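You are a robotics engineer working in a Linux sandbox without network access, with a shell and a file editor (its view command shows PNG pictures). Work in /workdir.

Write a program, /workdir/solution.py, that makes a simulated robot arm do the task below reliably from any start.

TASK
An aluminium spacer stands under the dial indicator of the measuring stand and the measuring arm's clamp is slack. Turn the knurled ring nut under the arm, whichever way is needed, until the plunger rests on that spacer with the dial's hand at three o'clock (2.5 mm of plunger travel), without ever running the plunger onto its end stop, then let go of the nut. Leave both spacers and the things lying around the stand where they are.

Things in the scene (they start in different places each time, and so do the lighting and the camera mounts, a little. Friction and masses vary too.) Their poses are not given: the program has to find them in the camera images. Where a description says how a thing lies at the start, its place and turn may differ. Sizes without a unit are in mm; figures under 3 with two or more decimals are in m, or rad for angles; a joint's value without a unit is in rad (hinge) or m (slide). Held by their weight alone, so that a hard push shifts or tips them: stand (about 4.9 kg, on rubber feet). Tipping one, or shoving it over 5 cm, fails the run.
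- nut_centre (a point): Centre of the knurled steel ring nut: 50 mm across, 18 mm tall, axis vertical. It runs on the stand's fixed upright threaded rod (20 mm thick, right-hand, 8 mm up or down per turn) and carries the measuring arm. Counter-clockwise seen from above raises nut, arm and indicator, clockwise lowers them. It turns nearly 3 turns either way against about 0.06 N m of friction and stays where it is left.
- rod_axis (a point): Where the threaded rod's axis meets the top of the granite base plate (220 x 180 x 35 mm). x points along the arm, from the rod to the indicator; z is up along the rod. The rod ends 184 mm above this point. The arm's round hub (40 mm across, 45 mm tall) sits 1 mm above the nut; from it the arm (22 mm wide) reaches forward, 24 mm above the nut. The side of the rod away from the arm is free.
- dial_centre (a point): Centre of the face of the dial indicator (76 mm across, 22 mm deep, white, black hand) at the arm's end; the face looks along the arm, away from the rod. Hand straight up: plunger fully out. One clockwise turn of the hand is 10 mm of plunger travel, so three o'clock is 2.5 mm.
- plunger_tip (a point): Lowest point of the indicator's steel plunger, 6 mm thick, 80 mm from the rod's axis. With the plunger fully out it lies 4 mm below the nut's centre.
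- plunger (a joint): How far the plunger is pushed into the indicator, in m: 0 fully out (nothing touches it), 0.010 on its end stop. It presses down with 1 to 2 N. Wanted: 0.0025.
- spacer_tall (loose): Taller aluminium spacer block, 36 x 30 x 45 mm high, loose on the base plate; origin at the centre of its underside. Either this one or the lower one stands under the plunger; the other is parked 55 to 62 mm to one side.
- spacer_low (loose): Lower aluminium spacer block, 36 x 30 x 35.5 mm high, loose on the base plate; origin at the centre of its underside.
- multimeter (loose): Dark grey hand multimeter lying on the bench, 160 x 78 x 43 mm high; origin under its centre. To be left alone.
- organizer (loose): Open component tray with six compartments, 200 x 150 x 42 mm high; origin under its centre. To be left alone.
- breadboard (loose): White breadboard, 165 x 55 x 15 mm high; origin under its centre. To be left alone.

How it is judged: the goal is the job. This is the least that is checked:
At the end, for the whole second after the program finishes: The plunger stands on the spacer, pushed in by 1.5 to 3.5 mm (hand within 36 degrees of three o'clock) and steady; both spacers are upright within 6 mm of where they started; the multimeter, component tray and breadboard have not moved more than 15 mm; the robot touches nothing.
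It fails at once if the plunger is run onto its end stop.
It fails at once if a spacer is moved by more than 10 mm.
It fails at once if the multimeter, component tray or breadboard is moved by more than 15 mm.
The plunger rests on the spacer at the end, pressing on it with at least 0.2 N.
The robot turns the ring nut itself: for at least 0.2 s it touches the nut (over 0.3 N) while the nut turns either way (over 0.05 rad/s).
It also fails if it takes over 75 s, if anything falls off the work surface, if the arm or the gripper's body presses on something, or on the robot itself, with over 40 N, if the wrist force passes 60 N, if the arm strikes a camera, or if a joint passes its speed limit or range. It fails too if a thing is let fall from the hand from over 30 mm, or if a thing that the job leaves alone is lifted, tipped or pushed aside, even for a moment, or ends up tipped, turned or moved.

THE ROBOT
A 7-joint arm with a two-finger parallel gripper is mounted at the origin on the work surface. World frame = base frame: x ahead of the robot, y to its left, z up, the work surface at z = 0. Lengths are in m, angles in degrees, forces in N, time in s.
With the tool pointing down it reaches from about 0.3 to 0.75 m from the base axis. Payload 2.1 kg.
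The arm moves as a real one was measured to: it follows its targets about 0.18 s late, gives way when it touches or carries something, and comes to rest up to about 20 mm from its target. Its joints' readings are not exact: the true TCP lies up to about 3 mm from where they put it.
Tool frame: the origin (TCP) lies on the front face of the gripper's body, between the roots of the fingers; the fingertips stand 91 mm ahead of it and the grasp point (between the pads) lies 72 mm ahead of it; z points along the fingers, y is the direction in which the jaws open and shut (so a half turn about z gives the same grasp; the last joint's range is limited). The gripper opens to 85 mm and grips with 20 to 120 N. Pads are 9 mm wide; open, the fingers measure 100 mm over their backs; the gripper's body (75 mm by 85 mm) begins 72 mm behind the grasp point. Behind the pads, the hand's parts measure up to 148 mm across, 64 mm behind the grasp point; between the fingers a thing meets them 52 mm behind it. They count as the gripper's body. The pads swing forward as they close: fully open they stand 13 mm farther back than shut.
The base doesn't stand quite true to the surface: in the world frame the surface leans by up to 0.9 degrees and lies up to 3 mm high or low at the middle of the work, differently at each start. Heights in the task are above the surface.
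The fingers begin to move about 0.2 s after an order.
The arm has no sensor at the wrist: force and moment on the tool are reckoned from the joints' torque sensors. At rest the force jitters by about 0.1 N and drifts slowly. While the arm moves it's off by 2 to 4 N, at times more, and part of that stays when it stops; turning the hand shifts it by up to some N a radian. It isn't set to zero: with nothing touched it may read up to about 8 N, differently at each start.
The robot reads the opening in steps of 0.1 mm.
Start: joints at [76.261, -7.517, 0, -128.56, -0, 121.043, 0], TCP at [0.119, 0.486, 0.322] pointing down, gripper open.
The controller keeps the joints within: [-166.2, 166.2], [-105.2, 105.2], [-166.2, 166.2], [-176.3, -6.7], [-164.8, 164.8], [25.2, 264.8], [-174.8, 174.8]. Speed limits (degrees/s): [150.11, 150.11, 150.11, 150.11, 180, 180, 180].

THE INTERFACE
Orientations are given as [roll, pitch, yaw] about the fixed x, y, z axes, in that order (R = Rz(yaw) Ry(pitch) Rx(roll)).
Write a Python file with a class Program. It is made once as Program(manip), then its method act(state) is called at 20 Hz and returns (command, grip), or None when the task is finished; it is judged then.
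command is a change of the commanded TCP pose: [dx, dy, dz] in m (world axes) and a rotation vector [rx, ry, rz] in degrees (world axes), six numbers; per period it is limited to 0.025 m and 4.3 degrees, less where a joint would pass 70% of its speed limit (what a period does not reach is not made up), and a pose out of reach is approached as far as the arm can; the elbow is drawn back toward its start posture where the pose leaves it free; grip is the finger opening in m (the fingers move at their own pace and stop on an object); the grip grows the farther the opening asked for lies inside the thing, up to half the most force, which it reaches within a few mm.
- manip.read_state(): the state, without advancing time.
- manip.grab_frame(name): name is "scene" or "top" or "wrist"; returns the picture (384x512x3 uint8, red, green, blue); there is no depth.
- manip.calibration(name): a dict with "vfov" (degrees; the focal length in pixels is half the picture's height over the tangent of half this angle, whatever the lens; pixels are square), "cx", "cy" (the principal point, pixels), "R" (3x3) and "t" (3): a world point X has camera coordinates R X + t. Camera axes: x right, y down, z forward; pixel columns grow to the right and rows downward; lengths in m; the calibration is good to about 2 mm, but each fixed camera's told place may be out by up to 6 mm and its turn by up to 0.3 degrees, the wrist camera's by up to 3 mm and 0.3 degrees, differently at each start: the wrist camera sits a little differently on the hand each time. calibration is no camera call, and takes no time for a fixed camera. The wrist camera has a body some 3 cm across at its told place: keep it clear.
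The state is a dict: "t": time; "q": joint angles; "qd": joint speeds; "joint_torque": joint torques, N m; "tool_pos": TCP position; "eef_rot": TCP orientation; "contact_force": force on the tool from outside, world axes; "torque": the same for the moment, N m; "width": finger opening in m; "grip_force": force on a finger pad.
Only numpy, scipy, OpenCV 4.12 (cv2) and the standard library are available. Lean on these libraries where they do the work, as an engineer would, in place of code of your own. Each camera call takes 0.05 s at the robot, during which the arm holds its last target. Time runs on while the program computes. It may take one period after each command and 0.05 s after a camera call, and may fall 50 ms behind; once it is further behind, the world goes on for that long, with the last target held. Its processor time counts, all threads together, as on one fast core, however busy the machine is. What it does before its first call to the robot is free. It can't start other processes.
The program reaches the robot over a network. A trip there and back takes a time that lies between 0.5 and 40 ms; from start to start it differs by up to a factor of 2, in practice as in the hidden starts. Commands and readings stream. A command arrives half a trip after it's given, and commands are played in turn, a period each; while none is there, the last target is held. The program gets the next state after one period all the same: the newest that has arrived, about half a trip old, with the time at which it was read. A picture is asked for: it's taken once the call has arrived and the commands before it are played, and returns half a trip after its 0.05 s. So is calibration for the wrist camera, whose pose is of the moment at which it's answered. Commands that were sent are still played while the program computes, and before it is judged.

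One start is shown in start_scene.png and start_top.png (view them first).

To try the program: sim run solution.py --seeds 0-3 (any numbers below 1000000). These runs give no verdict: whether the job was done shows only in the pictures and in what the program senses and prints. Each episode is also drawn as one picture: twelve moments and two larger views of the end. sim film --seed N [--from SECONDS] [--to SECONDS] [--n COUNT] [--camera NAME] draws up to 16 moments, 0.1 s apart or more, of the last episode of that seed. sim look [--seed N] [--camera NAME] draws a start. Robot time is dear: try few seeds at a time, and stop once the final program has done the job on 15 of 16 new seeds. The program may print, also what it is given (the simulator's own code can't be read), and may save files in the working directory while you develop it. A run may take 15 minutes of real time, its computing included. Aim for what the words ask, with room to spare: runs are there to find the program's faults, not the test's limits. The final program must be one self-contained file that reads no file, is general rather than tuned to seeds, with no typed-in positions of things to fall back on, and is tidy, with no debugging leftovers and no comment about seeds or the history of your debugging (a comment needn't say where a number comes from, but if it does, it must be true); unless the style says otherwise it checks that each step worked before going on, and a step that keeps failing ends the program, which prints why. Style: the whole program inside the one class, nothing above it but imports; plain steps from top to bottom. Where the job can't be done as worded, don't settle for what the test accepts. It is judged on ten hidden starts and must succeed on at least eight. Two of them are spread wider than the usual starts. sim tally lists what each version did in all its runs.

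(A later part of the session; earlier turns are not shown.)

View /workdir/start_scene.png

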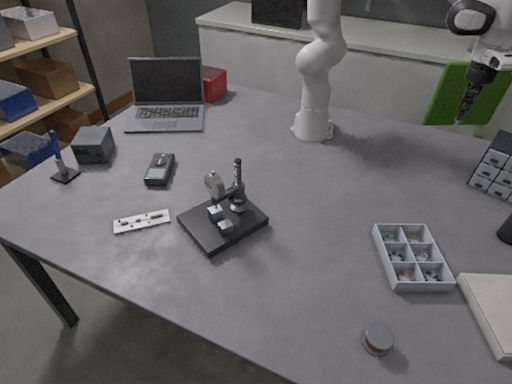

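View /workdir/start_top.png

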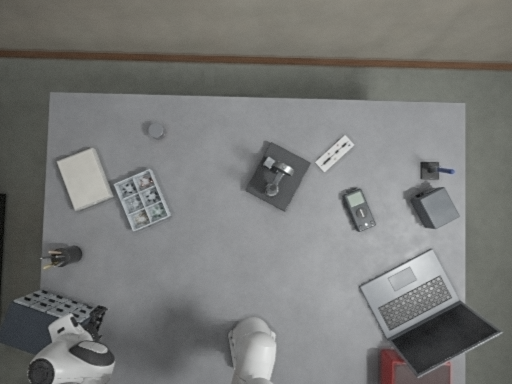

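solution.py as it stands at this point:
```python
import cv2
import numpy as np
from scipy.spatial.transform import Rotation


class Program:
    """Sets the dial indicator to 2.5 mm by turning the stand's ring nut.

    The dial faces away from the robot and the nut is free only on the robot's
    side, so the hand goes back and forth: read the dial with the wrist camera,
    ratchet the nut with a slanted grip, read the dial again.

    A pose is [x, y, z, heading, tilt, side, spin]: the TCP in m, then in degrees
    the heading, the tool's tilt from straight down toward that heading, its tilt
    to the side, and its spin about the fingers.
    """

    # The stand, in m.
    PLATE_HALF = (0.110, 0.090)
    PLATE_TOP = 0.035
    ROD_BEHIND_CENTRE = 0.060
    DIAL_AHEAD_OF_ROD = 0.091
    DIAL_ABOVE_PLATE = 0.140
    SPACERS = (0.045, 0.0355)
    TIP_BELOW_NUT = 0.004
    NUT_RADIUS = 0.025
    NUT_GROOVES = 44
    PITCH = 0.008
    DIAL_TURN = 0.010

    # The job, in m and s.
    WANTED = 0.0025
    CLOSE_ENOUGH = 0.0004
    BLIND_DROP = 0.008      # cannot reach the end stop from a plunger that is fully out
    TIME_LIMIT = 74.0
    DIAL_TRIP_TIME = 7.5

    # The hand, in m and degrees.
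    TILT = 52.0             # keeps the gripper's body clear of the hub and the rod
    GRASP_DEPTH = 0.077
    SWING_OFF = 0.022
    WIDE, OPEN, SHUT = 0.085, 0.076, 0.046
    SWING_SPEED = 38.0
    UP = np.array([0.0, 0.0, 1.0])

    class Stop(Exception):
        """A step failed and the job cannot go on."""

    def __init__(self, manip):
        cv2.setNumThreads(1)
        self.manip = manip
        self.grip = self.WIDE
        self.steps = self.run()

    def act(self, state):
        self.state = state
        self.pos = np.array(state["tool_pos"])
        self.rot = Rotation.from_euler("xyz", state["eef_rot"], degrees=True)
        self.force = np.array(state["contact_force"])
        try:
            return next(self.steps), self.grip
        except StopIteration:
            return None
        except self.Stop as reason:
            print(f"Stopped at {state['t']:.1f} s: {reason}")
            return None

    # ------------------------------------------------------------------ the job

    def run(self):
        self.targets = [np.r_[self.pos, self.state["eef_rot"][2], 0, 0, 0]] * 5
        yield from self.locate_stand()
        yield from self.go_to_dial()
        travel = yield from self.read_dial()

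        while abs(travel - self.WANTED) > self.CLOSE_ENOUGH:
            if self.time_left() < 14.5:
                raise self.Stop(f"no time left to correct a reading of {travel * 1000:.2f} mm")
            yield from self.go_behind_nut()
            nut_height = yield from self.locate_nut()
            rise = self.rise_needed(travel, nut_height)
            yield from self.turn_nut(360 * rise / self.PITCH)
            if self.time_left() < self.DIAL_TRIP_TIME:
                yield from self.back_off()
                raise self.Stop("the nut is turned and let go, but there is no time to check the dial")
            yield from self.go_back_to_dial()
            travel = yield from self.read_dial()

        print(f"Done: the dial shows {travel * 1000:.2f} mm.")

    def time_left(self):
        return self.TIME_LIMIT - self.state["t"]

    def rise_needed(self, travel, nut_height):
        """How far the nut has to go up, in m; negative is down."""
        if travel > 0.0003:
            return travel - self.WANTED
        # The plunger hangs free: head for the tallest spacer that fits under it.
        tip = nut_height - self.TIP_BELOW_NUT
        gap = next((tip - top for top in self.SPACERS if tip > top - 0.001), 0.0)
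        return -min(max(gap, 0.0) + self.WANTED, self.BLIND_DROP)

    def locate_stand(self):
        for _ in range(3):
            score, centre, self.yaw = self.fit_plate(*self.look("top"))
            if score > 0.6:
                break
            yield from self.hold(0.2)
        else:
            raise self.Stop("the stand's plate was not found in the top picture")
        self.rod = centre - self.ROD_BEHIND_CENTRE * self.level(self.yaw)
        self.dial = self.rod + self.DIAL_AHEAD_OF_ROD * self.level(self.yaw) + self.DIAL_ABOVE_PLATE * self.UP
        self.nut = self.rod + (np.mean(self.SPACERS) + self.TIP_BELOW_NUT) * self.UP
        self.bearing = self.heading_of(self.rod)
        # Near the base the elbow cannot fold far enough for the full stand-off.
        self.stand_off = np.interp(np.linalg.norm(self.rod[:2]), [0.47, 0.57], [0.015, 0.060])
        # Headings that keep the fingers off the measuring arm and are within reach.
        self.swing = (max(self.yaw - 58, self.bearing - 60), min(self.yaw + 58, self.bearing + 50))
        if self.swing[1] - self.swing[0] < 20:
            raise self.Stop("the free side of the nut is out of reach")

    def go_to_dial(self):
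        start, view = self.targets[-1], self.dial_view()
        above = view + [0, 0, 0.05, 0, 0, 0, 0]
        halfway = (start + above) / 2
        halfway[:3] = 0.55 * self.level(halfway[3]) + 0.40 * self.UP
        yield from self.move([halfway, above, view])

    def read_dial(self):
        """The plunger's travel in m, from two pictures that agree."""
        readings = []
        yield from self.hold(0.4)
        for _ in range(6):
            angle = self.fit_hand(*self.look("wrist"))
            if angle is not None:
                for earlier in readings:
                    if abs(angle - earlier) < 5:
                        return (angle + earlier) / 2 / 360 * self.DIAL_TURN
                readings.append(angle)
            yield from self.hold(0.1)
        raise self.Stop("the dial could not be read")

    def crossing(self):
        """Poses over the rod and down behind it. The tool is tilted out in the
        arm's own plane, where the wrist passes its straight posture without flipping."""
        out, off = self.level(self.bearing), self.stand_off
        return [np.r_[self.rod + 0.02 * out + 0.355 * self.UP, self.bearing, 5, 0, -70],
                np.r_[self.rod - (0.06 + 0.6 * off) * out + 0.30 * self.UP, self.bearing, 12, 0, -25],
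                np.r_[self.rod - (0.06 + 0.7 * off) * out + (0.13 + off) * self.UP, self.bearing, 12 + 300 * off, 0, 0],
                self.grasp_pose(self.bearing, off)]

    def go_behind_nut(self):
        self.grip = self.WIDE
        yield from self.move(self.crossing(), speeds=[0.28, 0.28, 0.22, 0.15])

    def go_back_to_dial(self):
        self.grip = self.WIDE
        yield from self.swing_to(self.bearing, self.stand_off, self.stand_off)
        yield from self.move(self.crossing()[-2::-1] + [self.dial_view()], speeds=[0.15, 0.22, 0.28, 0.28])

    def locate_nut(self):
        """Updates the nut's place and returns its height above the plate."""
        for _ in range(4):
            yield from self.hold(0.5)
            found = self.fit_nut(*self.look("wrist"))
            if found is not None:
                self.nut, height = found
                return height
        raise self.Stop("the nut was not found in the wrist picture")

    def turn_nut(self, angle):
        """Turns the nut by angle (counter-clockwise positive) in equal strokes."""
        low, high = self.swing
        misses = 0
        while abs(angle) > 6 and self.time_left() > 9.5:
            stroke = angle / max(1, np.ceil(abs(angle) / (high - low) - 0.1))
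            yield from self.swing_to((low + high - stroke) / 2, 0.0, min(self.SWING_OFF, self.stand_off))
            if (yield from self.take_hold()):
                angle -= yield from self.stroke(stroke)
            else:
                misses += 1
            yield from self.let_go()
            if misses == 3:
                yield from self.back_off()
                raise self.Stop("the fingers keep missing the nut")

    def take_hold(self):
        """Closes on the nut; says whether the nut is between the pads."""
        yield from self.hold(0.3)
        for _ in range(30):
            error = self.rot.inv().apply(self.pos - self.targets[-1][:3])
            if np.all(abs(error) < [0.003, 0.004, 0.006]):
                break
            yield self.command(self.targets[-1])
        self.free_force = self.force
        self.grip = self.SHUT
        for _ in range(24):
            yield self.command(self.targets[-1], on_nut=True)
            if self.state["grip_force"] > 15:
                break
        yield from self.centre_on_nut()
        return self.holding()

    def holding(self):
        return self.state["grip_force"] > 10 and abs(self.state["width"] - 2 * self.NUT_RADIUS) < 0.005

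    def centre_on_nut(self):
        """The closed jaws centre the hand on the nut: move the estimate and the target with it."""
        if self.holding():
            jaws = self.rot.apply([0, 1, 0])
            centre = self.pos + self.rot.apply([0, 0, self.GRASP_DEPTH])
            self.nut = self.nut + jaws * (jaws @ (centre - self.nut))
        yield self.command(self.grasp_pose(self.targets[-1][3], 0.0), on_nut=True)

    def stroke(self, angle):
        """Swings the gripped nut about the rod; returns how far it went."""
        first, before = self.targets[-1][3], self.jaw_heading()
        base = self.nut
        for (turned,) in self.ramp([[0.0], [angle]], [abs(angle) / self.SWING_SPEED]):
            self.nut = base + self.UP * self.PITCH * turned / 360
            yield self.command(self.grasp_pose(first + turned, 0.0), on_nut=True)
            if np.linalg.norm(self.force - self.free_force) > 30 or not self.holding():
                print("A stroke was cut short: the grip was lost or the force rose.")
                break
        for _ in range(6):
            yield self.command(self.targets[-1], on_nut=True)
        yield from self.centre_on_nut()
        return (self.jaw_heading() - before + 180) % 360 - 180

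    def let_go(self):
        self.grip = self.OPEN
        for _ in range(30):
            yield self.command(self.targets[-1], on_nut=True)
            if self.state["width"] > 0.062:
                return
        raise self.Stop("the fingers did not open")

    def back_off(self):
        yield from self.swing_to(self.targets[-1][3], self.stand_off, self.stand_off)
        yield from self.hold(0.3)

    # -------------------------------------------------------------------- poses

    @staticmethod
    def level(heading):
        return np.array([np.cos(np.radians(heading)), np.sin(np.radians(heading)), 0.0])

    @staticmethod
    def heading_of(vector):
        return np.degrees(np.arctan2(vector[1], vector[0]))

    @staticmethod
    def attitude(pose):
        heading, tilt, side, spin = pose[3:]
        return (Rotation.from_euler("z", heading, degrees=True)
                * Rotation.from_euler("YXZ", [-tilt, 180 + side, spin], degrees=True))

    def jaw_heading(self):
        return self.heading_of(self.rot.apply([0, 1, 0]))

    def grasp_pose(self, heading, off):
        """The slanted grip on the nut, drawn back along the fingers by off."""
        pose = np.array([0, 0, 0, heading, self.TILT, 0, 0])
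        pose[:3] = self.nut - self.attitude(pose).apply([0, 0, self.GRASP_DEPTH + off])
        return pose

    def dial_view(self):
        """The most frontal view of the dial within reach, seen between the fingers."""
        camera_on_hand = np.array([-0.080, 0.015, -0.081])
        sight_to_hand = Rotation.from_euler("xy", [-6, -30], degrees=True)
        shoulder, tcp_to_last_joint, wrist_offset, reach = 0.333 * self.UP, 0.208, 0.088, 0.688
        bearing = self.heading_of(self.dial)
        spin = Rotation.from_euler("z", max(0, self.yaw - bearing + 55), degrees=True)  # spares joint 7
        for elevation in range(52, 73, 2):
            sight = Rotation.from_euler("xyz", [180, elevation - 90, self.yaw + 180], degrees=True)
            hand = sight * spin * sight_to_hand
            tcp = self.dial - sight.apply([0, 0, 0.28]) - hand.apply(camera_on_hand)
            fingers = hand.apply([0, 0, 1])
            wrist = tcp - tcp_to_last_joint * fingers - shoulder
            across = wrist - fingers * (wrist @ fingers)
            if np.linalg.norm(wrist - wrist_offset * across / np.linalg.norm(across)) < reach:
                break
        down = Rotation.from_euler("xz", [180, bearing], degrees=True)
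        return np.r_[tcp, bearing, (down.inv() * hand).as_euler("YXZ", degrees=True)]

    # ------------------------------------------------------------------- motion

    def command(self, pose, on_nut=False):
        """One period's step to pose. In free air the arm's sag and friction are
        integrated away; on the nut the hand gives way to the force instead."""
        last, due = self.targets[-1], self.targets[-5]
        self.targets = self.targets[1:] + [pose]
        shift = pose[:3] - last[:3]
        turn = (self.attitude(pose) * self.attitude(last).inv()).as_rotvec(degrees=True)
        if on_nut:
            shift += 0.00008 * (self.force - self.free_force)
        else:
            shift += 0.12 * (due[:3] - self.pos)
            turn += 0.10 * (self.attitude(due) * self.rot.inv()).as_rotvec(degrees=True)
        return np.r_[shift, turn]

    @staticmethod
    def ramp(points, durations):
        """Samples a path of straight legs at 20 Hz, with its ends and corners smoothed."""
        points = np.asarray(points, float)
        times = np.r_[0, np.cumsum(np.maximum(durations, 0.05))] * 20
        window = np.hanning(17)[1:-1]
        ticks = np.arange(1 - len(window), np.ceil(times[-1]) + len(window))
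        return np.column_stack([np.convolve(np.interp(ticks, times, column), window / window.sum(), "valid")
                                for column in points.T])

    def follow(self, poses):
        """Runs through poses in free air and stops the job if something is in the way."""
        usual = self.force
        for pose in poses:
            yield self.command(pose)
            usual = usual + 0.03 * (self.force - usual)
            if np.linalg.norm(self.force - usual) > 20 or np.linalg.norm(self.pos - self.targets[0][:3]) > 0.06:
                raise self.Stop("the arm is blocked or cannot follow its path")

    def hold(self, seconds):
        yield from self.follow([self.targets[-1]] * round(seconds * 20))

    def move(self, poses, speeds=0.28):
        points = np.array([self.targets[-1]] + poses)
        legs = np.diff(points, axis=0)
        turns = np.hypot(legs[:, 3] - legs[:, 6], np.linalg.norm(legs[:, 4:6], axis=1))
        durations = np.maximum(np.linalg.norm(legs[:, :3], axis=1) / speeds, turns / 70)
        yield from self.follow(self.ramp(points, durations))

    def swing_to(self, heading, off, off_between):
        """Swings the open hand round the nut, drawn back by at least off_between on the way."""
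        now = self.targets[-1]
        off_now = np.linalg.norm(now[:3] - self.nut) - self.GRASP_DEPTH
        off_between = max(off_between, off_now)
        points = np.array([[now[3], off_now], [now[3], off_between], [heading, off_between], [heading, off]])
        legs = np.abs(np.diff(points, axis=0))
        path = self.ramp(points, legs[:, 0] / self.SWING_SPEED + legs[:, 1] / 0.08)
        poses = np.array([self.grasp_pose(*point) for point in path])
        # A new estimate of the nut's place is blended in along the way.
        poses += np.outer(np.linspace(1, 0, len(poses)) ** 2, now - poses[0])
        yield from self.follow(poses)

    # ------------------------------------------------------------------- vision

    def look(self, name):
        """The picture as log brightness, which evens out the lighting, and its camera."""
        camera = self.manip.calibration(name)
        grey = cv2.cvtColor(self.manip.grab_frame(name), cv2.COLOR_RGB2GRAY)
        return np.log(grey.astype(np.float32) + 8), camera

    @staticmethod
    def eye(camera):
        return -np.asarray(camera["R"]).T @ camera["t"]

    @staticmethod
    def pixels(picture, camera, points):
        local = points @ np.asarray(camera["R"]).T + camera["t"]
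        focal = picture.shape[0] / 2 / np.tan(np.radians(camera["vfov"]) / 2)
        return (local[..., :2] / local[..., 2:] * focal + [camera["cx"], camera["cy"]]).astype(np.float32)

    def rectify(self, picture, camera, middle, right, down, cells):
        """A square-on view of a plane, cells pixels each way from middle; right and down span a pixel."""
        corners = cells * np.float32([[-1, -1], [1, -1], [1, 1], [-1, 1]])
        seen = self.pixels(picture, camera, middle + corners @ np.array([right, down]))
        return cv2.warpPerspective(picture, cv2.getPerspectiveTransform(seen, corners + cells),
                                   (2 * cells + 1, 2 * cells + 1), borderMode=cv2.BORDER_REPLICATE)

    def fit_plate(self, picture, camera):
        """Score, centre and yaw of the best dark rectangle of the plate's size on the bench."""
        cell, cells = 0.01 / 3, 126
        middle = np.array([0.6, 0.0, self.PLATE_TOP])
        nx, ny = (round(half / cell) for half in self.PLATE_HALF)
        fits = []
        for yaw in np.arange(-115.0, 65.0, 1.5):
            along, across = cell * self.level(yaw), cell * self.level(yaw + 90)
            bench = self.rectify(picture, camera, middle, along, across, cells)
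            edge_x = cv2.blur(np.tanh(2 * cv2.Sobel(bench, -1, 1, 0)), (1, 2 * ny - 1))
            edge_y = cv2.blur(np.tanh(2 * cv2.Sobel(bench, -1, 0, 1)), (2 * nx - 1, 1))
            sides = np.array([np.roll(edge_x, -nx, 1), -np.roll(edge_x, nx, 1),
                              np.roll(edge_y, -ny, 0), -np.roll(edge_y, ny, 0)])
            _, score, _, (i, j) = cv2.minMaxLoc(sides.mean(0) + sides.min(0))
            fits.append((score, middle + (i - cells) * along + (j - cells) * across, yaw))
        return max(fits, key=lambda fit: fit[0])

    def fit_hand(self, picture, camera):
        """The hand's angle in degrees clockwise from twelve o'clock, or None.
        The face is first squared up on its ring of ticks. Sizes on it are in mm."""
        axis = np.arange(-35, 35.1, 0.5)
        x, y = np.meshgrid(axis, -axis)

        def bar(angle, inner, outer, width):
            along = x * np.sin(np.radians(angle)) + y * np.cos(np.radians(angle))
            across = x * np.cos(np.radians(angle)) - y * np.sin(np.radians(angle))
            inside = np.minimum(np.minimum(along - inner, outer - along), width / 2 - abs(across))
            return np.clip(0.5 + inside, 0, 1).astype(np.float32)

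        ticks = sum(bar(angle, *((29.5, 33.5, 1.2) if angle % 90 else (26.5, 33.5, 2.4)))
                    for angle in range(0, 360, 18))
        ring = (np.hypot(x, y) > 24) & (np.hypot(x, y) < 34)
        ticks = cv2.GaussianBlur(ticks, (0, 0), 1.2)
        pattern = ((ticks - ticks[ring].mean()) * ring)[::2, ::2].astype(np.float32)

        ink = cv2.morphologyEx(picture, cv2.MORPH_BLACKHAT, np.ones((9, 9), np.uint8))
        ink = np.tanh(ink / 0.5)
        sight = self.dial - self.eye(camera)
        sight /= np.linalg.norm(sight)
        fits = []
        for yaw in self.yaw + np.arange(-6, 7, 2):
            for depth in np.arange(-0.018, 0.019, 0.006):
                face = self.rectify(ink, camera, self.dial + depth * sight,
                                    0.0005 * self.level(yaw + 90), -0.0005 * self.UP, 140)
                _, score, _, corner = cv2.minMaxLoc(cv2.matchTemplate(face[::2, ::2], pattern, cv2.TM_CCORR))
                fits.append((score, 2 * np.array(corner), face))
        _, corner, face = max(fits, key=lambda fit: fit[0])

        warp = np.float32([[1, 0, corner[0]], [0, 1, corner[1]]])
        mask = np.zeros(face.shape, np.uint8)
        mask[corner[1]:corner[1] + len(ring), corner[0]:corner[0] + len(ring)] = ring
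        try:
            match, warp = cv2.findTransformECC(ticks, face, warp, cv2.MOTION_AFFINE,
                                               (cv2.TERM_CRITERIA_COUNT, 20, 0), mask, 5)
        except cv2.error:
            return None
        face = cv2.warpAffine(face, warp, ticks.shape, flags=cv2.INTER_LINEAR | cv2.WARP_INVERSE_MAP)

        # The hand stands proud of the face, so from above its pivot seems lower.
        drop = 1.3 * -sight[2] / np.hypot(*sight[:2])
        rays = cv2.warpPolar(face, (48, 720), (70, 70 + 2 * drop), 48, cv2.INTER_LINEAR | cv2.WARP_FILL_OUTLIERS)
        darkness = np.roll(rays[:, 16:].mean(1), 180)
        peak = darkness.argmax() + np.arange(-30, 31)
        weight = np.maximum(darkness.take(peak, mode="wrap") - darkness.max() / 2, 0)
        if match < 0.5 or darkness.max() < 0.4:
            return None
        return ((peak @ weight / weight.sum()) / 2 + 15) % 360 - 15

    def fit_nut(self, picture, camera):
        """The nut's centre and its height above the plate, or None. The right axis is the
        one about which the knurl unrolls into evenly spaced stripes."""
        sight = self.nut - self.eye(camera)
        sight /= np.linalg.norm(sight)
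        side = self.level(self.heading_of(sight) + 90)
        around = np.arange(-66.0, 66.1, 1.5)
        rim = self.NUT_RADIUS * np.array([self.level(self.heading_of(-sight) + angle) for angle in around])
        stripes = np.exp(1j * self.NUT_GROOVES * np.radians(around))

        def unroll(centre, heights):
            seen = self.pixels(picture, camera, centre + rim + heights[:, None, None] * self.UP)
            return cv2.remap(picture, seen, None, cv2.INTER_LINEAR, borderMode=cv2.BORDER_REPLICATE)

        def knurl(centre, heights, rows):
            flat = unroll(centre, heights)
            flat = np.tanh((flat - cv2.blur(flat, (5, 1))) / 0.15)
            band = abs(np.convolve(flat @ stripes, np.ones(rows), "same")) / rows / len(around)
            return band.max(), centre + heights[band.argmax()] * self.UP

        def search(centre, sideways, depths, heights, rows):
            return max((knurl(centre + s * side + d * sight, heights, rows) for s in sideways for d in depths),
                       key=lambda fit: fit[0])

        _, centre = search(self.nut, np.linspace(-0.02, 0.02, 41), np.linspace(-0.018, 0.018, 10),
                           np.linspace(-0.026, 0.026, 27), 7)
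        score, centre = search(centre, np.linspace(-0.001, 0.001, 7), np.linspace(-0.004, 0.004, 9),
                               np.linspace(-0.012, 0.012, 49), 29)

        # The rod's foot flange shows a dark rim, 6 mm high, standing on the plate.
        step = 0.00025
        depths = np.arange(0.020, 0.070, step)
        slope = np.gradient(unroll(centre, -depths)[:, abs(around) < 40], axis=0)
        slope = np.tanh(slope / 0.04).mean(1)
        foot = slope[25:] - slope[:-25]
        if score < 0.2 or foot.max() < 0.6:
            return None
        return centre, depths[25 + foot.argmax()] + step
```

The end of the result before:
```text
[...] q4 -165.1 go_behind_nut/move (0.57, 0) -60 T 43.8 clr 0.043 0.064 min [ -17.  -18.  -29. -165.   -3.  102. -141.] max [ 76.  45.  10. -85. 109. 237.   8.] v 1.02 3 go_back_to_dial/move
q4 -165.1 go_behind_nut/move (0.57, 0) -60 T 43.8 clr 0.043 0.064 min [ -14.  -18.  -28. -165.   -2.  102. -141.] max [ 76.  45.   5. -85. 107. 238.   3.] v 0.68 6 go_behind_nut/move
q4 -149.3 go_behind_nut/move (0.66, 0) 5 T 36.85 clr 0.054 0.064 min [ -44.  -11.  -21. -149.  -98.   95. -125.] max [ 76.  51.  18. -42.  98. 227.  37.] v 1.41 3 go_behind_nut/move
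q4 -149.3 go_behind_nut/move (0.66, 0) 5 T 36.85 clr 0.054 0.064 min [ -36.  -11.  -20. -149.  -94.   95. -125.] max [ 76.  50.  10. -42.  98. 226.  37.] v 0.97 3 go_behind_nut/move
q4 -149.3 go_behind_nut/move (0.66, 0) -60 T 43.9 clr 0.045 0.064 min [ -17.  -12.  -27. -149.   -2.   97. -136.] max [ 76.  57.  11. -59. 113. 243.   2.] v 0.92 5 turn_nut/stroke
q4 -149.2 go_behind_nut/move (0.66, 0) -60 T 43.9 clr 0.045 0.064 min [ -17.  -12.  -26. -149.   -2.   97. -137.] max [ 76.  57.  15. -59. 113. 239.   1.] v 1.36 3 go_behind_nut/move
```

```bash
cd /workdir; python3 - <<'E'
s=open('solution.py').read()
def rep(a,b):
    global s
    assert a in s,a
    s=s.replace(a,b)
rep("""        turns = np.hypot(legs[:, 3] - legs[:, 6], np.linalg.norm(legs[:, 4:6], axis=1))
        durations = np.maximum(np.linalg.norm(legs[:, :3], axis=1) / speeds, turns / 70)
""","""        durations = np.max([np.linalg.norm(legs[:, :3], axis=1) / speeds,
                            np.linalg.norm(legs[:, 4:6], axis=1) / self.TILT_SPEED,
                            abs(legs[:, 3] - legs[:, 6]) / self.SPIN_SPEED], axis=0)
""")
rep("    SWING_SPEED = 38.0\n","    SWING_SPEED, TILT_SPEED, SPIN_SPEED = 38.0, 27.0, 68.0\n")
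rep("[0.28, 0.28, 0.22, 0.15]","[0.28, 0.28, 0.20, 0.12]");rep("[0.15, 0.22, 0.28, 0.28]","[0.12, 0.20, 0.28, 0.28]")
rep("DIAL_TRIP_TIME = 7.5","DIAL_TRIP_TIME = 8.5");rep("< 14.5:","< 15:")
open('solution.py','w').write(s)
E
export OMP_NUM_THREADS=1 OPENBLAS_NUM_THREADS=1; python3 mock.py | sed 's/min.*\] v/v/'
cat >> wrap.txt <<'E'
    def run(s):
        try: yield from super().run()
        finally:
            Q=np.array([l[1]['q'] for l in s.log]);E=[np.linalg.norm(s.log[i][1]['tool_pos']-s.log[i-5][3][0]) for i in range(5,len(Q))]
            print('qmin',Q.min(0).round(),'qmax',Q.max(0).round(),'err %.0f'%(max(E)*1e3),s.log[np.argmax(E)+5][0])
E
sed -i "s/nm\[1:3\]/nm[2:4]/" wrap.txt
cat solution.py wrap.txt > dbg.py; sim run dbg.py --seeds 1;sim run dbg.py --seeds 5-7
```

```text
q4 -175.6 go_behind_nut/move (0.46, 0) 5 T 37.7 clr 0.046 0.024 v 0.58 3 go_back_to_dial/move
q4 -175.6 go_behind_nut/move (0.46, 0) 5 T 37.7 clr 0.046 0.024 v 0.43 5 turn_nut/swing_to
q4 -175.6 go_behind_nut/move (0.46, 0) -60 T 44.0 clr 0.041 0.024 v 0.69 3 go_back_to_dial/move
q4 -175.6 go_behind_nut/move (0.46, 0) -60 T 44.0 clr 0.041 0.024 v 0.58 7 go_back_to_dial/move
q4 -173.1 go_behind_nut/move (0.48, 0) 5 T 37.9 clr 0.047 0.028 v 0.66 3 go_back_to_dial/move
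q4 -173.1 go_behind_nut/move (0.48, 0) 5 T 37.9 clr 0.047 0.028 v 0.43 5 turn_nut/swing_to
q4 -173.1 go_behind_nut/move (0.48, 0) -60 T 44.45 clr 0.043 0.028 v 0.74 3 go_back_to_dial/move
q4 -173.1 go_behind_nut/move (0.48, 0) -60 T 44.45 clr 0.043 0.028 v 0.58 7 go_back_to_dial/move
q4 -171.4 go_behind_nut/move (0.5, 0) 5 T 38.1 clr 0.050 0.035 v 0.68 3 go_back_to_dial/move
q4 -171.4 go_behind_nut/move (0.5, 0) 5 T 38.1 clr 0.050 0.035 v 0.44 5 go_back_to_dial/swing_to
q4 -171.4 go_behind_nut/move (0.5, 0) -60 T 44.75 clr 0.043 0.035 v 0.71 3 go_back_to_dial/move
q4 -171.4 go_behind_nut/move (0.5, 0) -60 T 44.75 clr 0.043 0.035 v 0.57 7 go_behind_nut/move
q4 -168.8 go_behind_nut/move (0.53, 0) 5 T 37.75 clr 0.051 0.046 v 0.78 3 go_back_to_dial/move
q4 -168.8 go_behind_nut/move (0.53, 0) 5 T 37.8 clr 0.051 0.046 v 0.46 5 go_back_to_dial/swing_to
q4 -168.8 go_behind_nut/move (0.53, 0) -60 T 44.7 clr 0.043 0.046 v 0.73 3 go_back_to_dial/move
q4 -168.8 go_behind_nut/move (0.53, 0) -60 T 44.7 clr 0.043 0.046 v 0.57 7 go_behind_nut/move
q4 -165.1 go_behind_nut/move (0.57, 0) 5 T 37.8 clr 0.053 0.064 v 0.80 3 go_back_to_dial/move
q4 -165.1 go_behind_nut/move (0.57, 0) 5 T 37.8 clr 0.053 0.064 v 0.48 5 go_back_to_dial/swing_to
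q4 -165.1 go_behind_nut/move (0.57, 0) -60 T 44.85 clr 0.043 0.064 v 0.64 3 go_back_to_dial/move
q4 -165.1 go_behind_nut/move (0.57, 0) -60 T 44.85 clr 0.043 0.064 v 0.55 7 go_behind_nut/move
q4 -149.3 go_behind_nut/move (0.66, 0) 5 T 38.0 clr 0.054 0.064 v 0.69 3 go_behind_nut/move
q4 -149.3 go_behind_nut/move (0.66, 0) 5 T 38.0 clr 0.054 0.064 v 0.62 5 turn_nut/stroke
q4 -149.3 go_behind_nut/move (0.66, 0) -60 T 45.05 clr 0.045 0.064 v 0.92 5 turn_nut/stroke
q4 -149.3 go_behind_nut/move (0.66, 0) -60 T 45.05 clr 0.045 0.064 v 0.66 3 go_behind_nut/move
seed 1: ran (42.21 s, 1.09 s of it while the program computed)
  peaks (forces smoothed over 0.04 s; joint_speed as a share of its limit): {'wrist_N': 13.02, 'joint_speed': 0.53}
  printed:
    r 0.513 beta 13 rel -4
    3.9 hand -1.3
    4.3 hand -1.6
    9.4 travel -0.04 h 42.75 rise -5.75 [ 2.9 -6.1 42.5]
    16.5 stroke -86 did -85.7 F 9 w 47.1 [ 0.1 -0.  -0. ] [ 3.7 -5.  40.6]
    24.6 stroke -87 did -87.1 F 11 w 47.2 [ 2.1  0.8 -2.8] [ 3.9 -5.  38.6]
    32.8 stroke -86 did -86.1 F 11 w 47.2 [ 2.3  1.  -2.8] [ 3.8 -5.1 36.7]
    40.2 hand 85.6
    40.6 hand 85.5
    Done: the dial shows 2.38 mm.
    qmin [ -37.  -26.  -23. -170.  -76.   86. -129.] qmax [ 76.  40.  26. -61.  92. 242.  11.] err 18 turn_nut/swing_to
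seed 1 drawn, picture: /workdir/pics/film_11_1.png
1 run
seed 5: ran (31.78 s, 1.03 s of it while the program computed)
  peaks (forces smoothed over 0.04 s; joint_speed as a share of its limit): {'wrist_N': 11.18, 'joint_speed': 0.5}
  printed:
    r 0.520 beta 10 rel -43
    4.3 hand 201.1
    4.8 hand 201.1
    9.5 travel 5.59 h 43.00 rise 3.09 [-1.3  5.2 38.7]
    16.2 stroke 69 did 69.7 F 11 w 47.0 [ 1.   0.5 -0.5] [ 0.1  2.6 40.3]
    23.5 stroke 69 did 68.5 F 10 w 47.1 [ 2.1 -1.  -4.3] [ 0.6  2.8 41.8]
    29.8 hand 89.3
    30.2 hand 89.3
    Done: the dial shows 2.48 mm.
    qmin [   1.  -24.  -23. -170.  -24.   95. -137.] qmax [ 76.  42.   8. -79. 106. 243.  12.] err 16 go_back_to_dial/move
seed 6: ran (40.91 s, 1.05 s of it while the program computed)
  peaks (forces smoothed over 0.04 s; joint_speed as a share of its limit): {'wrist_N': 15.23, 'joint_speed': 0.68}
  printed:
    r 0.609 beta 4 rel -1
    4.3 hand 279.6
    4.8 hand 279.6
    9.3 travel 7.77 h 41.75 rise 5.27 [ 2.   5.7 43.4]
    16.2 stroke 79 did 77.7 F 14 w 47.0 [0.3 0.1 1. ] [ 5.8  3.1 45.2]
    24.0 stroke 80 did 78.6 F 17 w 47.1 [ 1.7  0.  -2.1] [ 6.3  3.3 47. ]
    31.8 stroke 81 did 79.8 F 14 w 47.1 [ 1.9 -0.1 -2.6] [ 6.4  3.3 48.7]
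    38.9 hand 84.9
    39.3 hand 85.0
    Done: the dial shows 2.36 mm.
    qmin [ -41.  -12.  -20. -159.  -83.   96. -125.] qmax [ 76.  44.  38. -56.  94. 231.  21.] err 28 go_behind_nut/move
seed 7: ran (61.17 s, 1.51 s of it while the program computed)
  peaks (forces smoothed over 0.04 s; joint_speed as a share of its limit): {'wrist_N': 11.47, 'joint_speed': 0.6}
  printed:
    r 0.564 beta 1 rel -58
    4.7 hand -1.4
    5.2 hand -1.2
    9.7 travel -0.04 h 42.00 rise -5.00 [ 4.7  1.1 42.8]
    15.5 stroke -56 did -56.1 F 9 w 47.1 [5.1 0.5 0.5] [ 7.1  1.7 41.6]
    22.0 stroke -56 did -55.9 F 5 w 47.4 [ 2.5 -0.1 -2.9] [ 8.1  0.6 40.3]
    28.6 stroke -56 did -56.0 F 6 w 47.4 [ 2.3 -0.2 -3. ] [ 8.3  0.1 39. ]
    35.1 stroke -57 did -56.8 F 6 w 47.4 [ 2.4 -0.2 -3.1] [ 8.5  0.  37.8]
    42.6 hand 73.5
    43.0 hand 73.6
    47.5 travel 2.04 h 36.75 rise -0.46 [ 4.5  1.4 37.4]
    52.1 stroke -21 did -20.2 F 8 w 47.2 [ 6.2 -1.5 -0.8] [ 5.1  1.8 37. ]
    59.1 hand 87.8
    59.5 hand 87.4
    Done: the dial shows 2.43 mm.
    qmin [ -14.  -20.  -28. -165.   -6.  101. -140.] qmax [ 76.  48.   6. -82. 109. 240.  12.] err 18 turn_nut/swing_to
seed 5 drawn, picture: /workdir/pics/film_14_5.png
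seed 6 drawn, picture: /workdir/pics/film_14_6.png
seed 7 drawn, picture: /workdir/pics/film_14_7.png
3 run
```

```bash
cd /workdir; cat > ht.py <<'E'
import pickle,glob,cv2,numpy as np,time,sys
src=open('solution.py').read().replace("        # The rod's foot flange","        self.x=(unroll,centre,stripes,around)\n        # The rod's foot flange")
exec(src);np.set_printoptions(precision=2,suppress=True,linewidth=200)
class M:
    def calibration(s,n):return s.p[3]
    def grab_frame(s,n):return s.p[2]
rows=[];ims=[]
for f in sorted(glob.glob('d/r_*'))[4:]:
    log,pics,info=pickle.load(open(f,'rb'));m=M();P=Program(m);ev=[]
    if len(pics)<5:continue
    m.p=pics[0];list(P.locate_stand())
    for i,p in enumerate(pics[1:]):
        m.p=p
        if p[4]['tool_pos'][2]>.25:a=P.fit_hand(*P.look('wrist'));ev.append(('d',a/36,p[4]['t']))
        else:
            c,h=P.fit_nut(*P.look('wrist'));ev.append(('n',h*1e3,p[4]['t'],P.x))
    H=45 if ev[0][1]>1 else 35.5
    for i,e in enumerate(ev):
        if e[0]!='n':continue
        if ev[i-1][1]>.3:true=H+4-ev[i-1][1]
        else:
            tot=0
            for a,b in zip(log,log[1:]):
                if e[2]<a[1]['t']<ev[i+1][2] and a[1]['grip_force']>15:
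                    y=lambda s:P.heading_of(Rotation.from_euler('xyz',s['eef_rot'],degrees=True).apply([0,1,0]));tot+=(y(b[1])-y(a[1])+180)%360-180
            true=H+4-ev[i+1][1]-tot/45
        unroll,c,st,ar=e[3];zs=np.arange(-.014,.0141,.00025);fl=unroll(c,zs);hp=np.tanh((fl-cv2.blur(fl,(5,1)))/.15)@st;pr=(hp*np.conj(hp.sum())).real;pr/=np.median(pr[30:-30])
        d=np.convolve(pr,[1,1,1,1,0,-1,-1,-1,-1],'same');lo=zs[5+d[5:56].argmax()]*1e3;hi=zs[56+d[56:-5].argmin()]*1e3
        rows.append([true-e[1],true-e[1]-lo,true-e[1]-hi,true-e[1]-(lo+hi)/2]);print('%.2f %.2f'%(true,e[1]),lo.round(2),hi.round(2),np.array(rows[-1]))
print(np.mean(rows,0),np.std(rows,0))
E
python3 ht.py
```

```text
42.07 41.75 -6.75 7.0 [ 0.32  7.07 -6.68  0.19]
37.56 37.25 -6.75 7.0 [ 0.31  7.06 -6.69  0.18]
42.48 42.25 -6.75 7.25 [ 0.23  6.98 -7.02 -0.02]
37.47 37.25 -7.0 6.75 [ 0.22  7.22 -6.53  0.35]
42.28 43.00 -7.25 7.0 [-0.72  6.53 -7.72 -0.59]
36.48 36.50 -7.0 7.25 [-0.02  6.98 -7.27 -0.14]
43.69 43.50 -7.0 7.25 [ 0.19  7.19 -7.06  0.07]
37.41 37.00 -6.25 7.25 [ 0.41  6.66 -6.84 -0.09]
42.89 42.75 -6.5 7.0 [ 0.14  6.64 -6.86 -0.11]
43.41 43.00 -7.0 7.25 [ 0.41  7.41 -6.84  0.29]
41.23 41.75 -7.0 7.25 [-0.52  6.48 -7.77 -0.64]
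42.48 42.00 -6.5 7.25 [ 0.48  6.98 -6.77  0.1 ]
37.46 36.75 -6.75 7.0 [ 0.71  7.46 -6.29  0.58]
[ 0.17  6.97 -6.95  0.01] [0.38 0.3  0.41 0.33]
```

```bash
cd /workdir; python3 - <<'E'
s=open('solution.py').read()
def rep(a,b):
    global s
    assert a in s,a
    s=s.replace(a,b)
rep("TIME_LIMIT = 74.0","TIME_LIMIT = 73.0")
rep("< 15:","< 14:")
a=s.index("        while abs(angle) > 6");b=s.index("    def take_hold")
s=s[:a]+'''        while abs(angle) > 6:
            stroke = angle / max(1, np.ceil(abs(angle) / (high - low) - 0.1))
            if self.time_left() < 7 + 2 * abs(stroke) / self.SWING_SPEED:
                yield from self.back_off()
                raise self.Stop(f"out of time with {abs(angle):.0f} degrees of the nut still to turn")
            yield from self.swing_to((low + high - stroke) / 2, 0.0, min(self.SWING_OFF, self.stand_off))
            turned = 0.0
            if (yield from self.take_hold()):
                turned = yield from self.stroke(stroke)
            yield from self.let_go()
            angle -= turned
            misses += turned / stroke < 0.5
            if misses == 3:
                yield from self.back_off()
                raise self.Stop("three strokes failed to grip or turn the nut")

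'''+s[b:]
rep("""            for depth in np.arange(-0.018, 0.019, 0.006):
                face = self.rectify(ink, camera, self.dial + depth * sight,
                                    0.0005 * self.level(yaw + 90), -0.0005 * self.UP, 140)""","""            for ahead in np.arange(-0.018, 0.019, 0.007 * np.hypot(*sight[:2])):
                face = self.rectify(ink, camera, self.dial + ahead * self.level(self.yaw),
                                    0.0005 * self.level(yaw + 90), -0.0005 * self.UP, 116)""")
rep("/ 2 + 15) % 360 - 15","/ 2 + 8) % 360 - 8")
open('solution.py','w').write(s)
E
cat > st.py <<'E'
import pickle,glob,cv2,numpy as np,time,sys
src=open('solution.py').read().replace("        if match < 0.5","        self.q=(match,darkness.max())\n        if match < 0.5").replace("        if score < 0.2 or","        self.q=(score,foot.max())\n        if score < 0.2 or")
exec(src);np.set_printoptions(precision=2,suppress=True,linewidth=200)
class M:
    def calibration(s,n):return s.p[3]
    def grab_frame(s,n):return s.p[2]
rng=np.random.default_rng(0)
for f in sorted(glob.glob('d/r_*'))[int(sys.argv[1]):]:
    log,pics,info=pickle.load(open(f,'rb'));m=M();P=Program(m)
    m.p=pics[0];list(P.locate_stand());d,n,y=P.dial,P.nut,P.yaw;last=0;print('plate %.2f'%P.fit_plate(*P.look('top'))[0])
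    for i,p in enumerate(pics[1:]):
        m.p=p;R=[];Q=[];t=time.process_time()
        if p[4]['t']-last<1:continue
        last=p[4]['t'];dial=p[4]['tool_pos'][2]>.25
        for k in range(5):
            e=rng.uniform(-1,1,3)*[.011,.011,.007]*(k>0);P.dial=d+e;P.nut=n+e;P.yaw=y+rng.uniform(-3.5,3.5)*(k>0)
            if dial:r=P.fit_hand(*P.look('wrist'))
            else:r=P.fit_nut(*P.look('wrist'));r=r and r[1]*1e3
            R.append(np.nan if r is None else r);Q.append(P.q)
        print('  ','dial' if dial else 'nut ',np.array(R),np.min(Q,0),'%.2fs'%((time.process_time()-t)/5))
E
export OMP_NUM_THREADS=1 OPENBLAS_NUM_THREADS=1; python3 st.py 4
```

```text
plate 1.68
   dial [-1.19 -1.19 -1.24 -1.18 -1.14] [0.92 0.95] 0.56s
   nut  [41.75 41.75 42.   41.5  41.5 ] [0.33 1.98] 0.09s
   dial [69.54 69.83 70.36 68.6  69.7 ] [0.86 0.98] 0.54s
   nut  [37.25 37.5  37.5  37.   37.25] [0.32 1.98] 0.09s
   dial [87.24 87.63 88.06 88.25 88.17] [0.88 0.98] 0.52s
plate 1.02
   dial [-1.24 -1.3  -1.29 -1.28 -1.3 ] [0.94 0.88] 0.43s
plate 1.67
   dial [-1.26 -1.28 -1.33 -1.37 -1.35] [0.93 0.9 ] 0.51s
   nut  [42.25 42.   42.   42.   42.25] [0.43 1.95] 0.09s
   dial [73.19 72.65 72.65 73.46 73.36] [0.88 0.97] 0.52s
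   nut  [37.25 37.25 37.25 37.25 37.5 ] [0.42 1.98] 0.09s
   dial [88.07 88.16 87.98 88.4  87.77] [0.88 0.97] 0.52s
plate 1.69
   dial [-1.15 -1.11 -1.09 -1.16 -1.06] [0.9  0.86] 0.63s
   nut  [43.   42.75 43.   43.   43.  ] [0.41 1.67] 0.09s
   dial [107.68 108.01 107.8  108.93 107.47] [0.8  0.94] 0.63s
   nut  [36.5  37.   36.75 37.   37.  ] [0.41 1.89] 0.09s
   dial [88.14 88.61 86.84 87.77 87.29] [0.82 0.94] 0.64s
plate 1.46
   dial [-1.27 -1.36 -1.25 -1.3  -1.28] [0.92 0.96] 0.64s
   nut  [43.5  43.25 43.25 43.75 43.5 ] [0.4  1.99] 0.09s
   dial [74.83 75.42 73.4  75.65 75.59] [0.85 0.97] 0.60s
   nut  [37.   37.25 37.75 37.5  37.  ] [0.38 1.99] 0.09s
   dial [87.61 88.21 88.6  86.96 87.44] [0.84 0.97] 0.61s
plate 1.02
   dial [-1.24 -1.33 -1.31 -1.25 -1.33] [0.94 0.88] 0.42s
   nut  [42.75 43.   42.75 42.5  42.75] [0.24 1.87] 0.09s
   dial [85.6  85.28 85.47 85.44 85.36] [0.91 0.94] 0.43s
plate 1.27
   dial [201.02 201.02 200.98 201.01 201.04] [0.86 0.94] 0.44s
   nut  [43.   43.25 43.5  43.   43.25] [0.36 1.96] 0.09s
   dial [89.36 89.54 89.38 88.97 89.3 ] [0.92 0.92] 0.45s
plate 1.83
   dial [279.58 280.04 279.66 279.07 280.21] [0.87 0.98] 0.65s
   nut  [41.75 41.75 41.75 41.75 41.5 ] [0.44 1.94] 0.09s
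   dial [84.92 84.43 85.91 84.22 84.7 ] [0.87 0.99] 0.62s
plate 1.74
   dial [-1.39 -1.35 -1.38 -1.36 -1.39] [0.94 0.94] 0.43s
   nut  [42.   41.75 42.   42.25 42.25] [0.39 2.  ] 0.09s
   dial [73.58 73.53 73.54 73.4  73.4 ] [0.88 0.97] 0.43s
   nut  [36.75 37.   36.75 37.   37.  ] [0.4  1.99] 0.10s
   dial [87.8  87.9  87.57 88.11 87.79] [0.9  0.96] 0.43s
```

```bash
cd /workdir; export OMP_NUM_THREADS=1 OPENBLAS_NUM_THREADS=1; cat > st2.py <<'E'
import pickle,glob,cv2,numpy as np
np.set_printoptions(precision=2,suppress=True,linewidth=200)
for k in ('0.15','0.07'):
  exec(open('solution.py').read().replace("/ 0.15)","/ %s)"%k).replace("        if score < 0.2 or","        self.q=(score,foot.max())\n        if score < 0.2 or"))
  class M:
    def calibration(s,n):return s.p[3]
    def grab_frame(s,n):return s.p[2]
  A=[]
  for f in sorted(glob.glob('d/r_*'))[4:]:
    log,pics,info=pickle.load(open(f,'rb'));m=M();P=Program(m);m.p=pics[0];list(P.locate_stand());n=P.nut
    for p in pics[1:]:
        if p[4]['tool_pos'][2]>.25:continue
        m.p=p;P.nut=n;h=P.fit_nut(*P.look('wrist'))[1];r=[h*1e3,P.q[0]]
        for e in ([0,.05,0],[0,-.05,0],[0,0,.05]):P.nut=n+e;P.fit_nut(*P.look('wrist'));r.append(P.q[0])
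        A.append(r)
  print(np.array(A).T)
E
python3 st2.py
```

```text
[[41.75 37.25 42.25 37.25 43.   36.5  43.5  37.   42.75 43.   41.75 42.   36.75]
 [ 0.33  0.33  0.44  0.43  0.42  0.42  0.41  0.38  0.24  0.37  0.45  0.39  0.4 ]
 [ 0.07  0.07  0.1   0.1   0.08  0.09  0.11  0.09  0.09  0.09  0.1   0.09  0.08]
 [ 0.09  0.09  0.09  0.09  0.1   0.09  0.11  0.1   0.07  0.09  0.07  0.1   0.1 ]
 [ 0.05  0.06  0.06  0.12  0.05  0.08  0.07  0.06  0.13  0.12  0.09  0.07  0.11]]
[[41.75 37.25 42.25 37.25 43.   36.5  43.5  37.   42.75 43.   41.75 42.   36.75]
 [ 0.44  0.43  0.54  0.53  0.53  0.54  0.49  0.47  0.34  0.46  0.54  0.49  0.5 ]
 [ 0.09  0.1   0.11  0.12  0.1   0.12  0.14  0.11  0.13  0.12  0.13  0.11  0.1 ]
 [ 0.14  0.13  0.13  0.12  0.14  0.13  0.14  0.14  0.08  0.12  0.09  0.13  0.12]
 [ 0.08  0.09  0.08  0.17  0.08  0.1   0.1   0.09  0.19  0.17  0.14  0.08  0.16]]
```

```bash
cd /workdir; sed -i 's|/ 0.15)|/ 0.07)|; s|if score < 0.2 or|if score < 0.22 or|' solution.py; sed -i 's/        yield from super().locate_stand();print(/        yield from super().locate_stand();print("plate %.2f"%s.ps,/' wrap.txt; cat >> wrap.txt <<'E'
    def fit_plate(s,*a):
        r=super().fit_plate(*a);s.ps=r[0];return r
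E
cat solution.py wrap.txt > dbg.py; sim run dbg.py --seeds 27,28,36,38
```

```text
seed 27: ran (56.58 s, 1.51 s of it while the program computed)
  peaks (forces smoothed over 0.04 s; joint_speed as a share of its limit): {'wrist_N': 11.27, 'joint_speed': 0.57}
  printed:
    plate 0.72 r 0.582 beta 8 rel -46
    4.5 hand -1.2
    4.9 hand -1.1
    9.4 travel -0.03 h 41.75 rise -4.75 [ 8.9 23.3 44.6]
    15.3 stroke -71 did -71.2 F 10 w 47.1 [ 3.3  1.5 -3.3] [13.5 22.8 43. ]
    22.7 stroke -71 did -71.0 F 9 w 47.4 [ 3.   0.7 -1.6] [14.6 21.5 41.4]
    30.0 stroke -72 did -71.8 F 8 w 47.4 [ 3.2  0.5 -1.6] [14.9 21.5 39.9]
    37.6 hand 57.3
    38.0 hand 57.4
    42.5 travel 1.59 h 37.50 rise -0.91 [12.3 24.7 38.5]
    47.3 stroke -41 did -40.3 F 8 w 47.4 [ 4.3  1.1 -3.1] [13.5 22.1 37.6]
    54.5 hand 87.5
    54.9 hand 87.6
    Done: the dial shows 2.43 mm.
    qmin [  -9.  -17.  -23. -163.  -20.   89. -136.] qmax [ 76.  52.  15. -58. 109. 246.   6.] err 18 turn_nut/swing_to
seed 28: ran (54.19 s, 1.12 s of it while the program computed)
  peaks (forces smoothed over 0.04 s; joint_speed as a share of its limit): {'wrist_N': 13.28, 'joint_speed': 0.61}
  printed:
    plate 1.39 r 0.553 beta 10 rel -66
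    4.4 hand -1.2
    4.9 hand -1.3
    9.3 travel -0.03 h 43.00 rise -6.00 [ 8.3 -5.5 41.8]
    15.1 stroke -45 did -44.9 F 11 w 47.1 [ 2.1 -0.   0.5] [10.1 -4.1 40.8]
    21.1 stroke -45 did -45.1 F 8 w 47.2 [ 2.   0.2 -2.2] [11.1 -5.1 39.8]
    27.0 stroke -45 did -45.3 F 7 w 47.4 [ 1.5  0.1 -2. ] [11.6 -5.5 38.8]
    33.0 stroke -45 did -45.4 F 7 w 47.4 [ 1.6  0.1 -2.1] [11.9 -5.8 37.8]
    38.9 stroke -45 did -45.2 F 7 w 47.4 [ 1.5  0.1 -2.2] [12.1 -5.9 36.9]
    44.9 stroke -44 did -44.7 F 8 w 47.4 [ 1.4  0.1 -2.4] [12.1 -6.  35.9]
    52.1 hand 85.4
    52.6 hand 85.5
    Done: the dial shows 2.37 mm.
    qmin [  -3.  -21.  -28. -166.   -5.  107. -139.] qmax [ 76.  46.   4. -95. 108. 236.   9.] err 18 turn_nut/swing_to
seed 36: ran (36.31 s, 1.18 s of it while the program computed)
  peaks (forces smoothed over 0.04 s; joint_speed as a share of its limit): {'wrist_N': 10.48, 'joint_speed': 0.61}
  printed:
    plate 1.48 r 0.448 beta 9 rel -8
    4.0 hand -1.0
    4.4 hand -0.8
    9.7 travel -0.03 h 41.75 rise -4.75 [ 7.   4.4 41.1]
    17.4 stroke -107 did -106.9 F 10 w 47.2 [1.5 1.  0.4] [ 7.   3.1 38.7]
    26.5 stroke -107 did -106.2 F 9 w 47.2 [ 0.5 -0.6 -5.3] [ 7.   2.9 36.3]
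    34.2 hand 94.4
    34.7 hand 94.5
    Done: the dial shows 2.62 mm.
    qmin [ -37.  -36.  -29. -176.  -91.   91. -128.] qmax [ 76.  38.  31. -82. 102. 253.  16.] err 20 go_back_to_dial/move
seed 38: ran (34.83 s, 1.19 s of it while the program computed)
  peaks (forces smoothed over 0.04 s; joint_speed as a share of its limit): {'wrist_N': 13.66, 'joint_speed': 0.58}
  printed:
    plate 1.09 r 0.556 beta -10 rel -27
    4.9 hand 232.8
    5.4 hand 232.8
    10.0 travel 6.47 h 42.25 rise 3.97 [-0.2 -2.  43.2]
    17.4 stroke 89 did 89.8 F 12 w 47.0 [0.3 0.6 0.2] [ 2.4 -4.1 45.3]
    25.9 stroke 89 did 89.1 F 14 w 47.1 [ 1.5 -0.4  1. ] [ 2.1 -4.3 47.2]
    32.8 hand 85.9
    33.2 hand 85.8
    Done: the dial shows 2.38 mm.
    qmin [ -56.  -21.  -25. -166.  -63.   87. -133.] qmax [ 76.  45.  22. -56. 108. 240.  10.] err 16 turn_nut/swing_to
seed 27 drawn, picture: /workdir/pics/film_18_27.png
seed 28 drawn, picture: /workdir/pics/film_18_28.png
seed 36 drawn, picture: /workdir/pics/film_18_36.png
seed 38 drawn, picture: /workdir/pics/film_18_38.png
4 run
```

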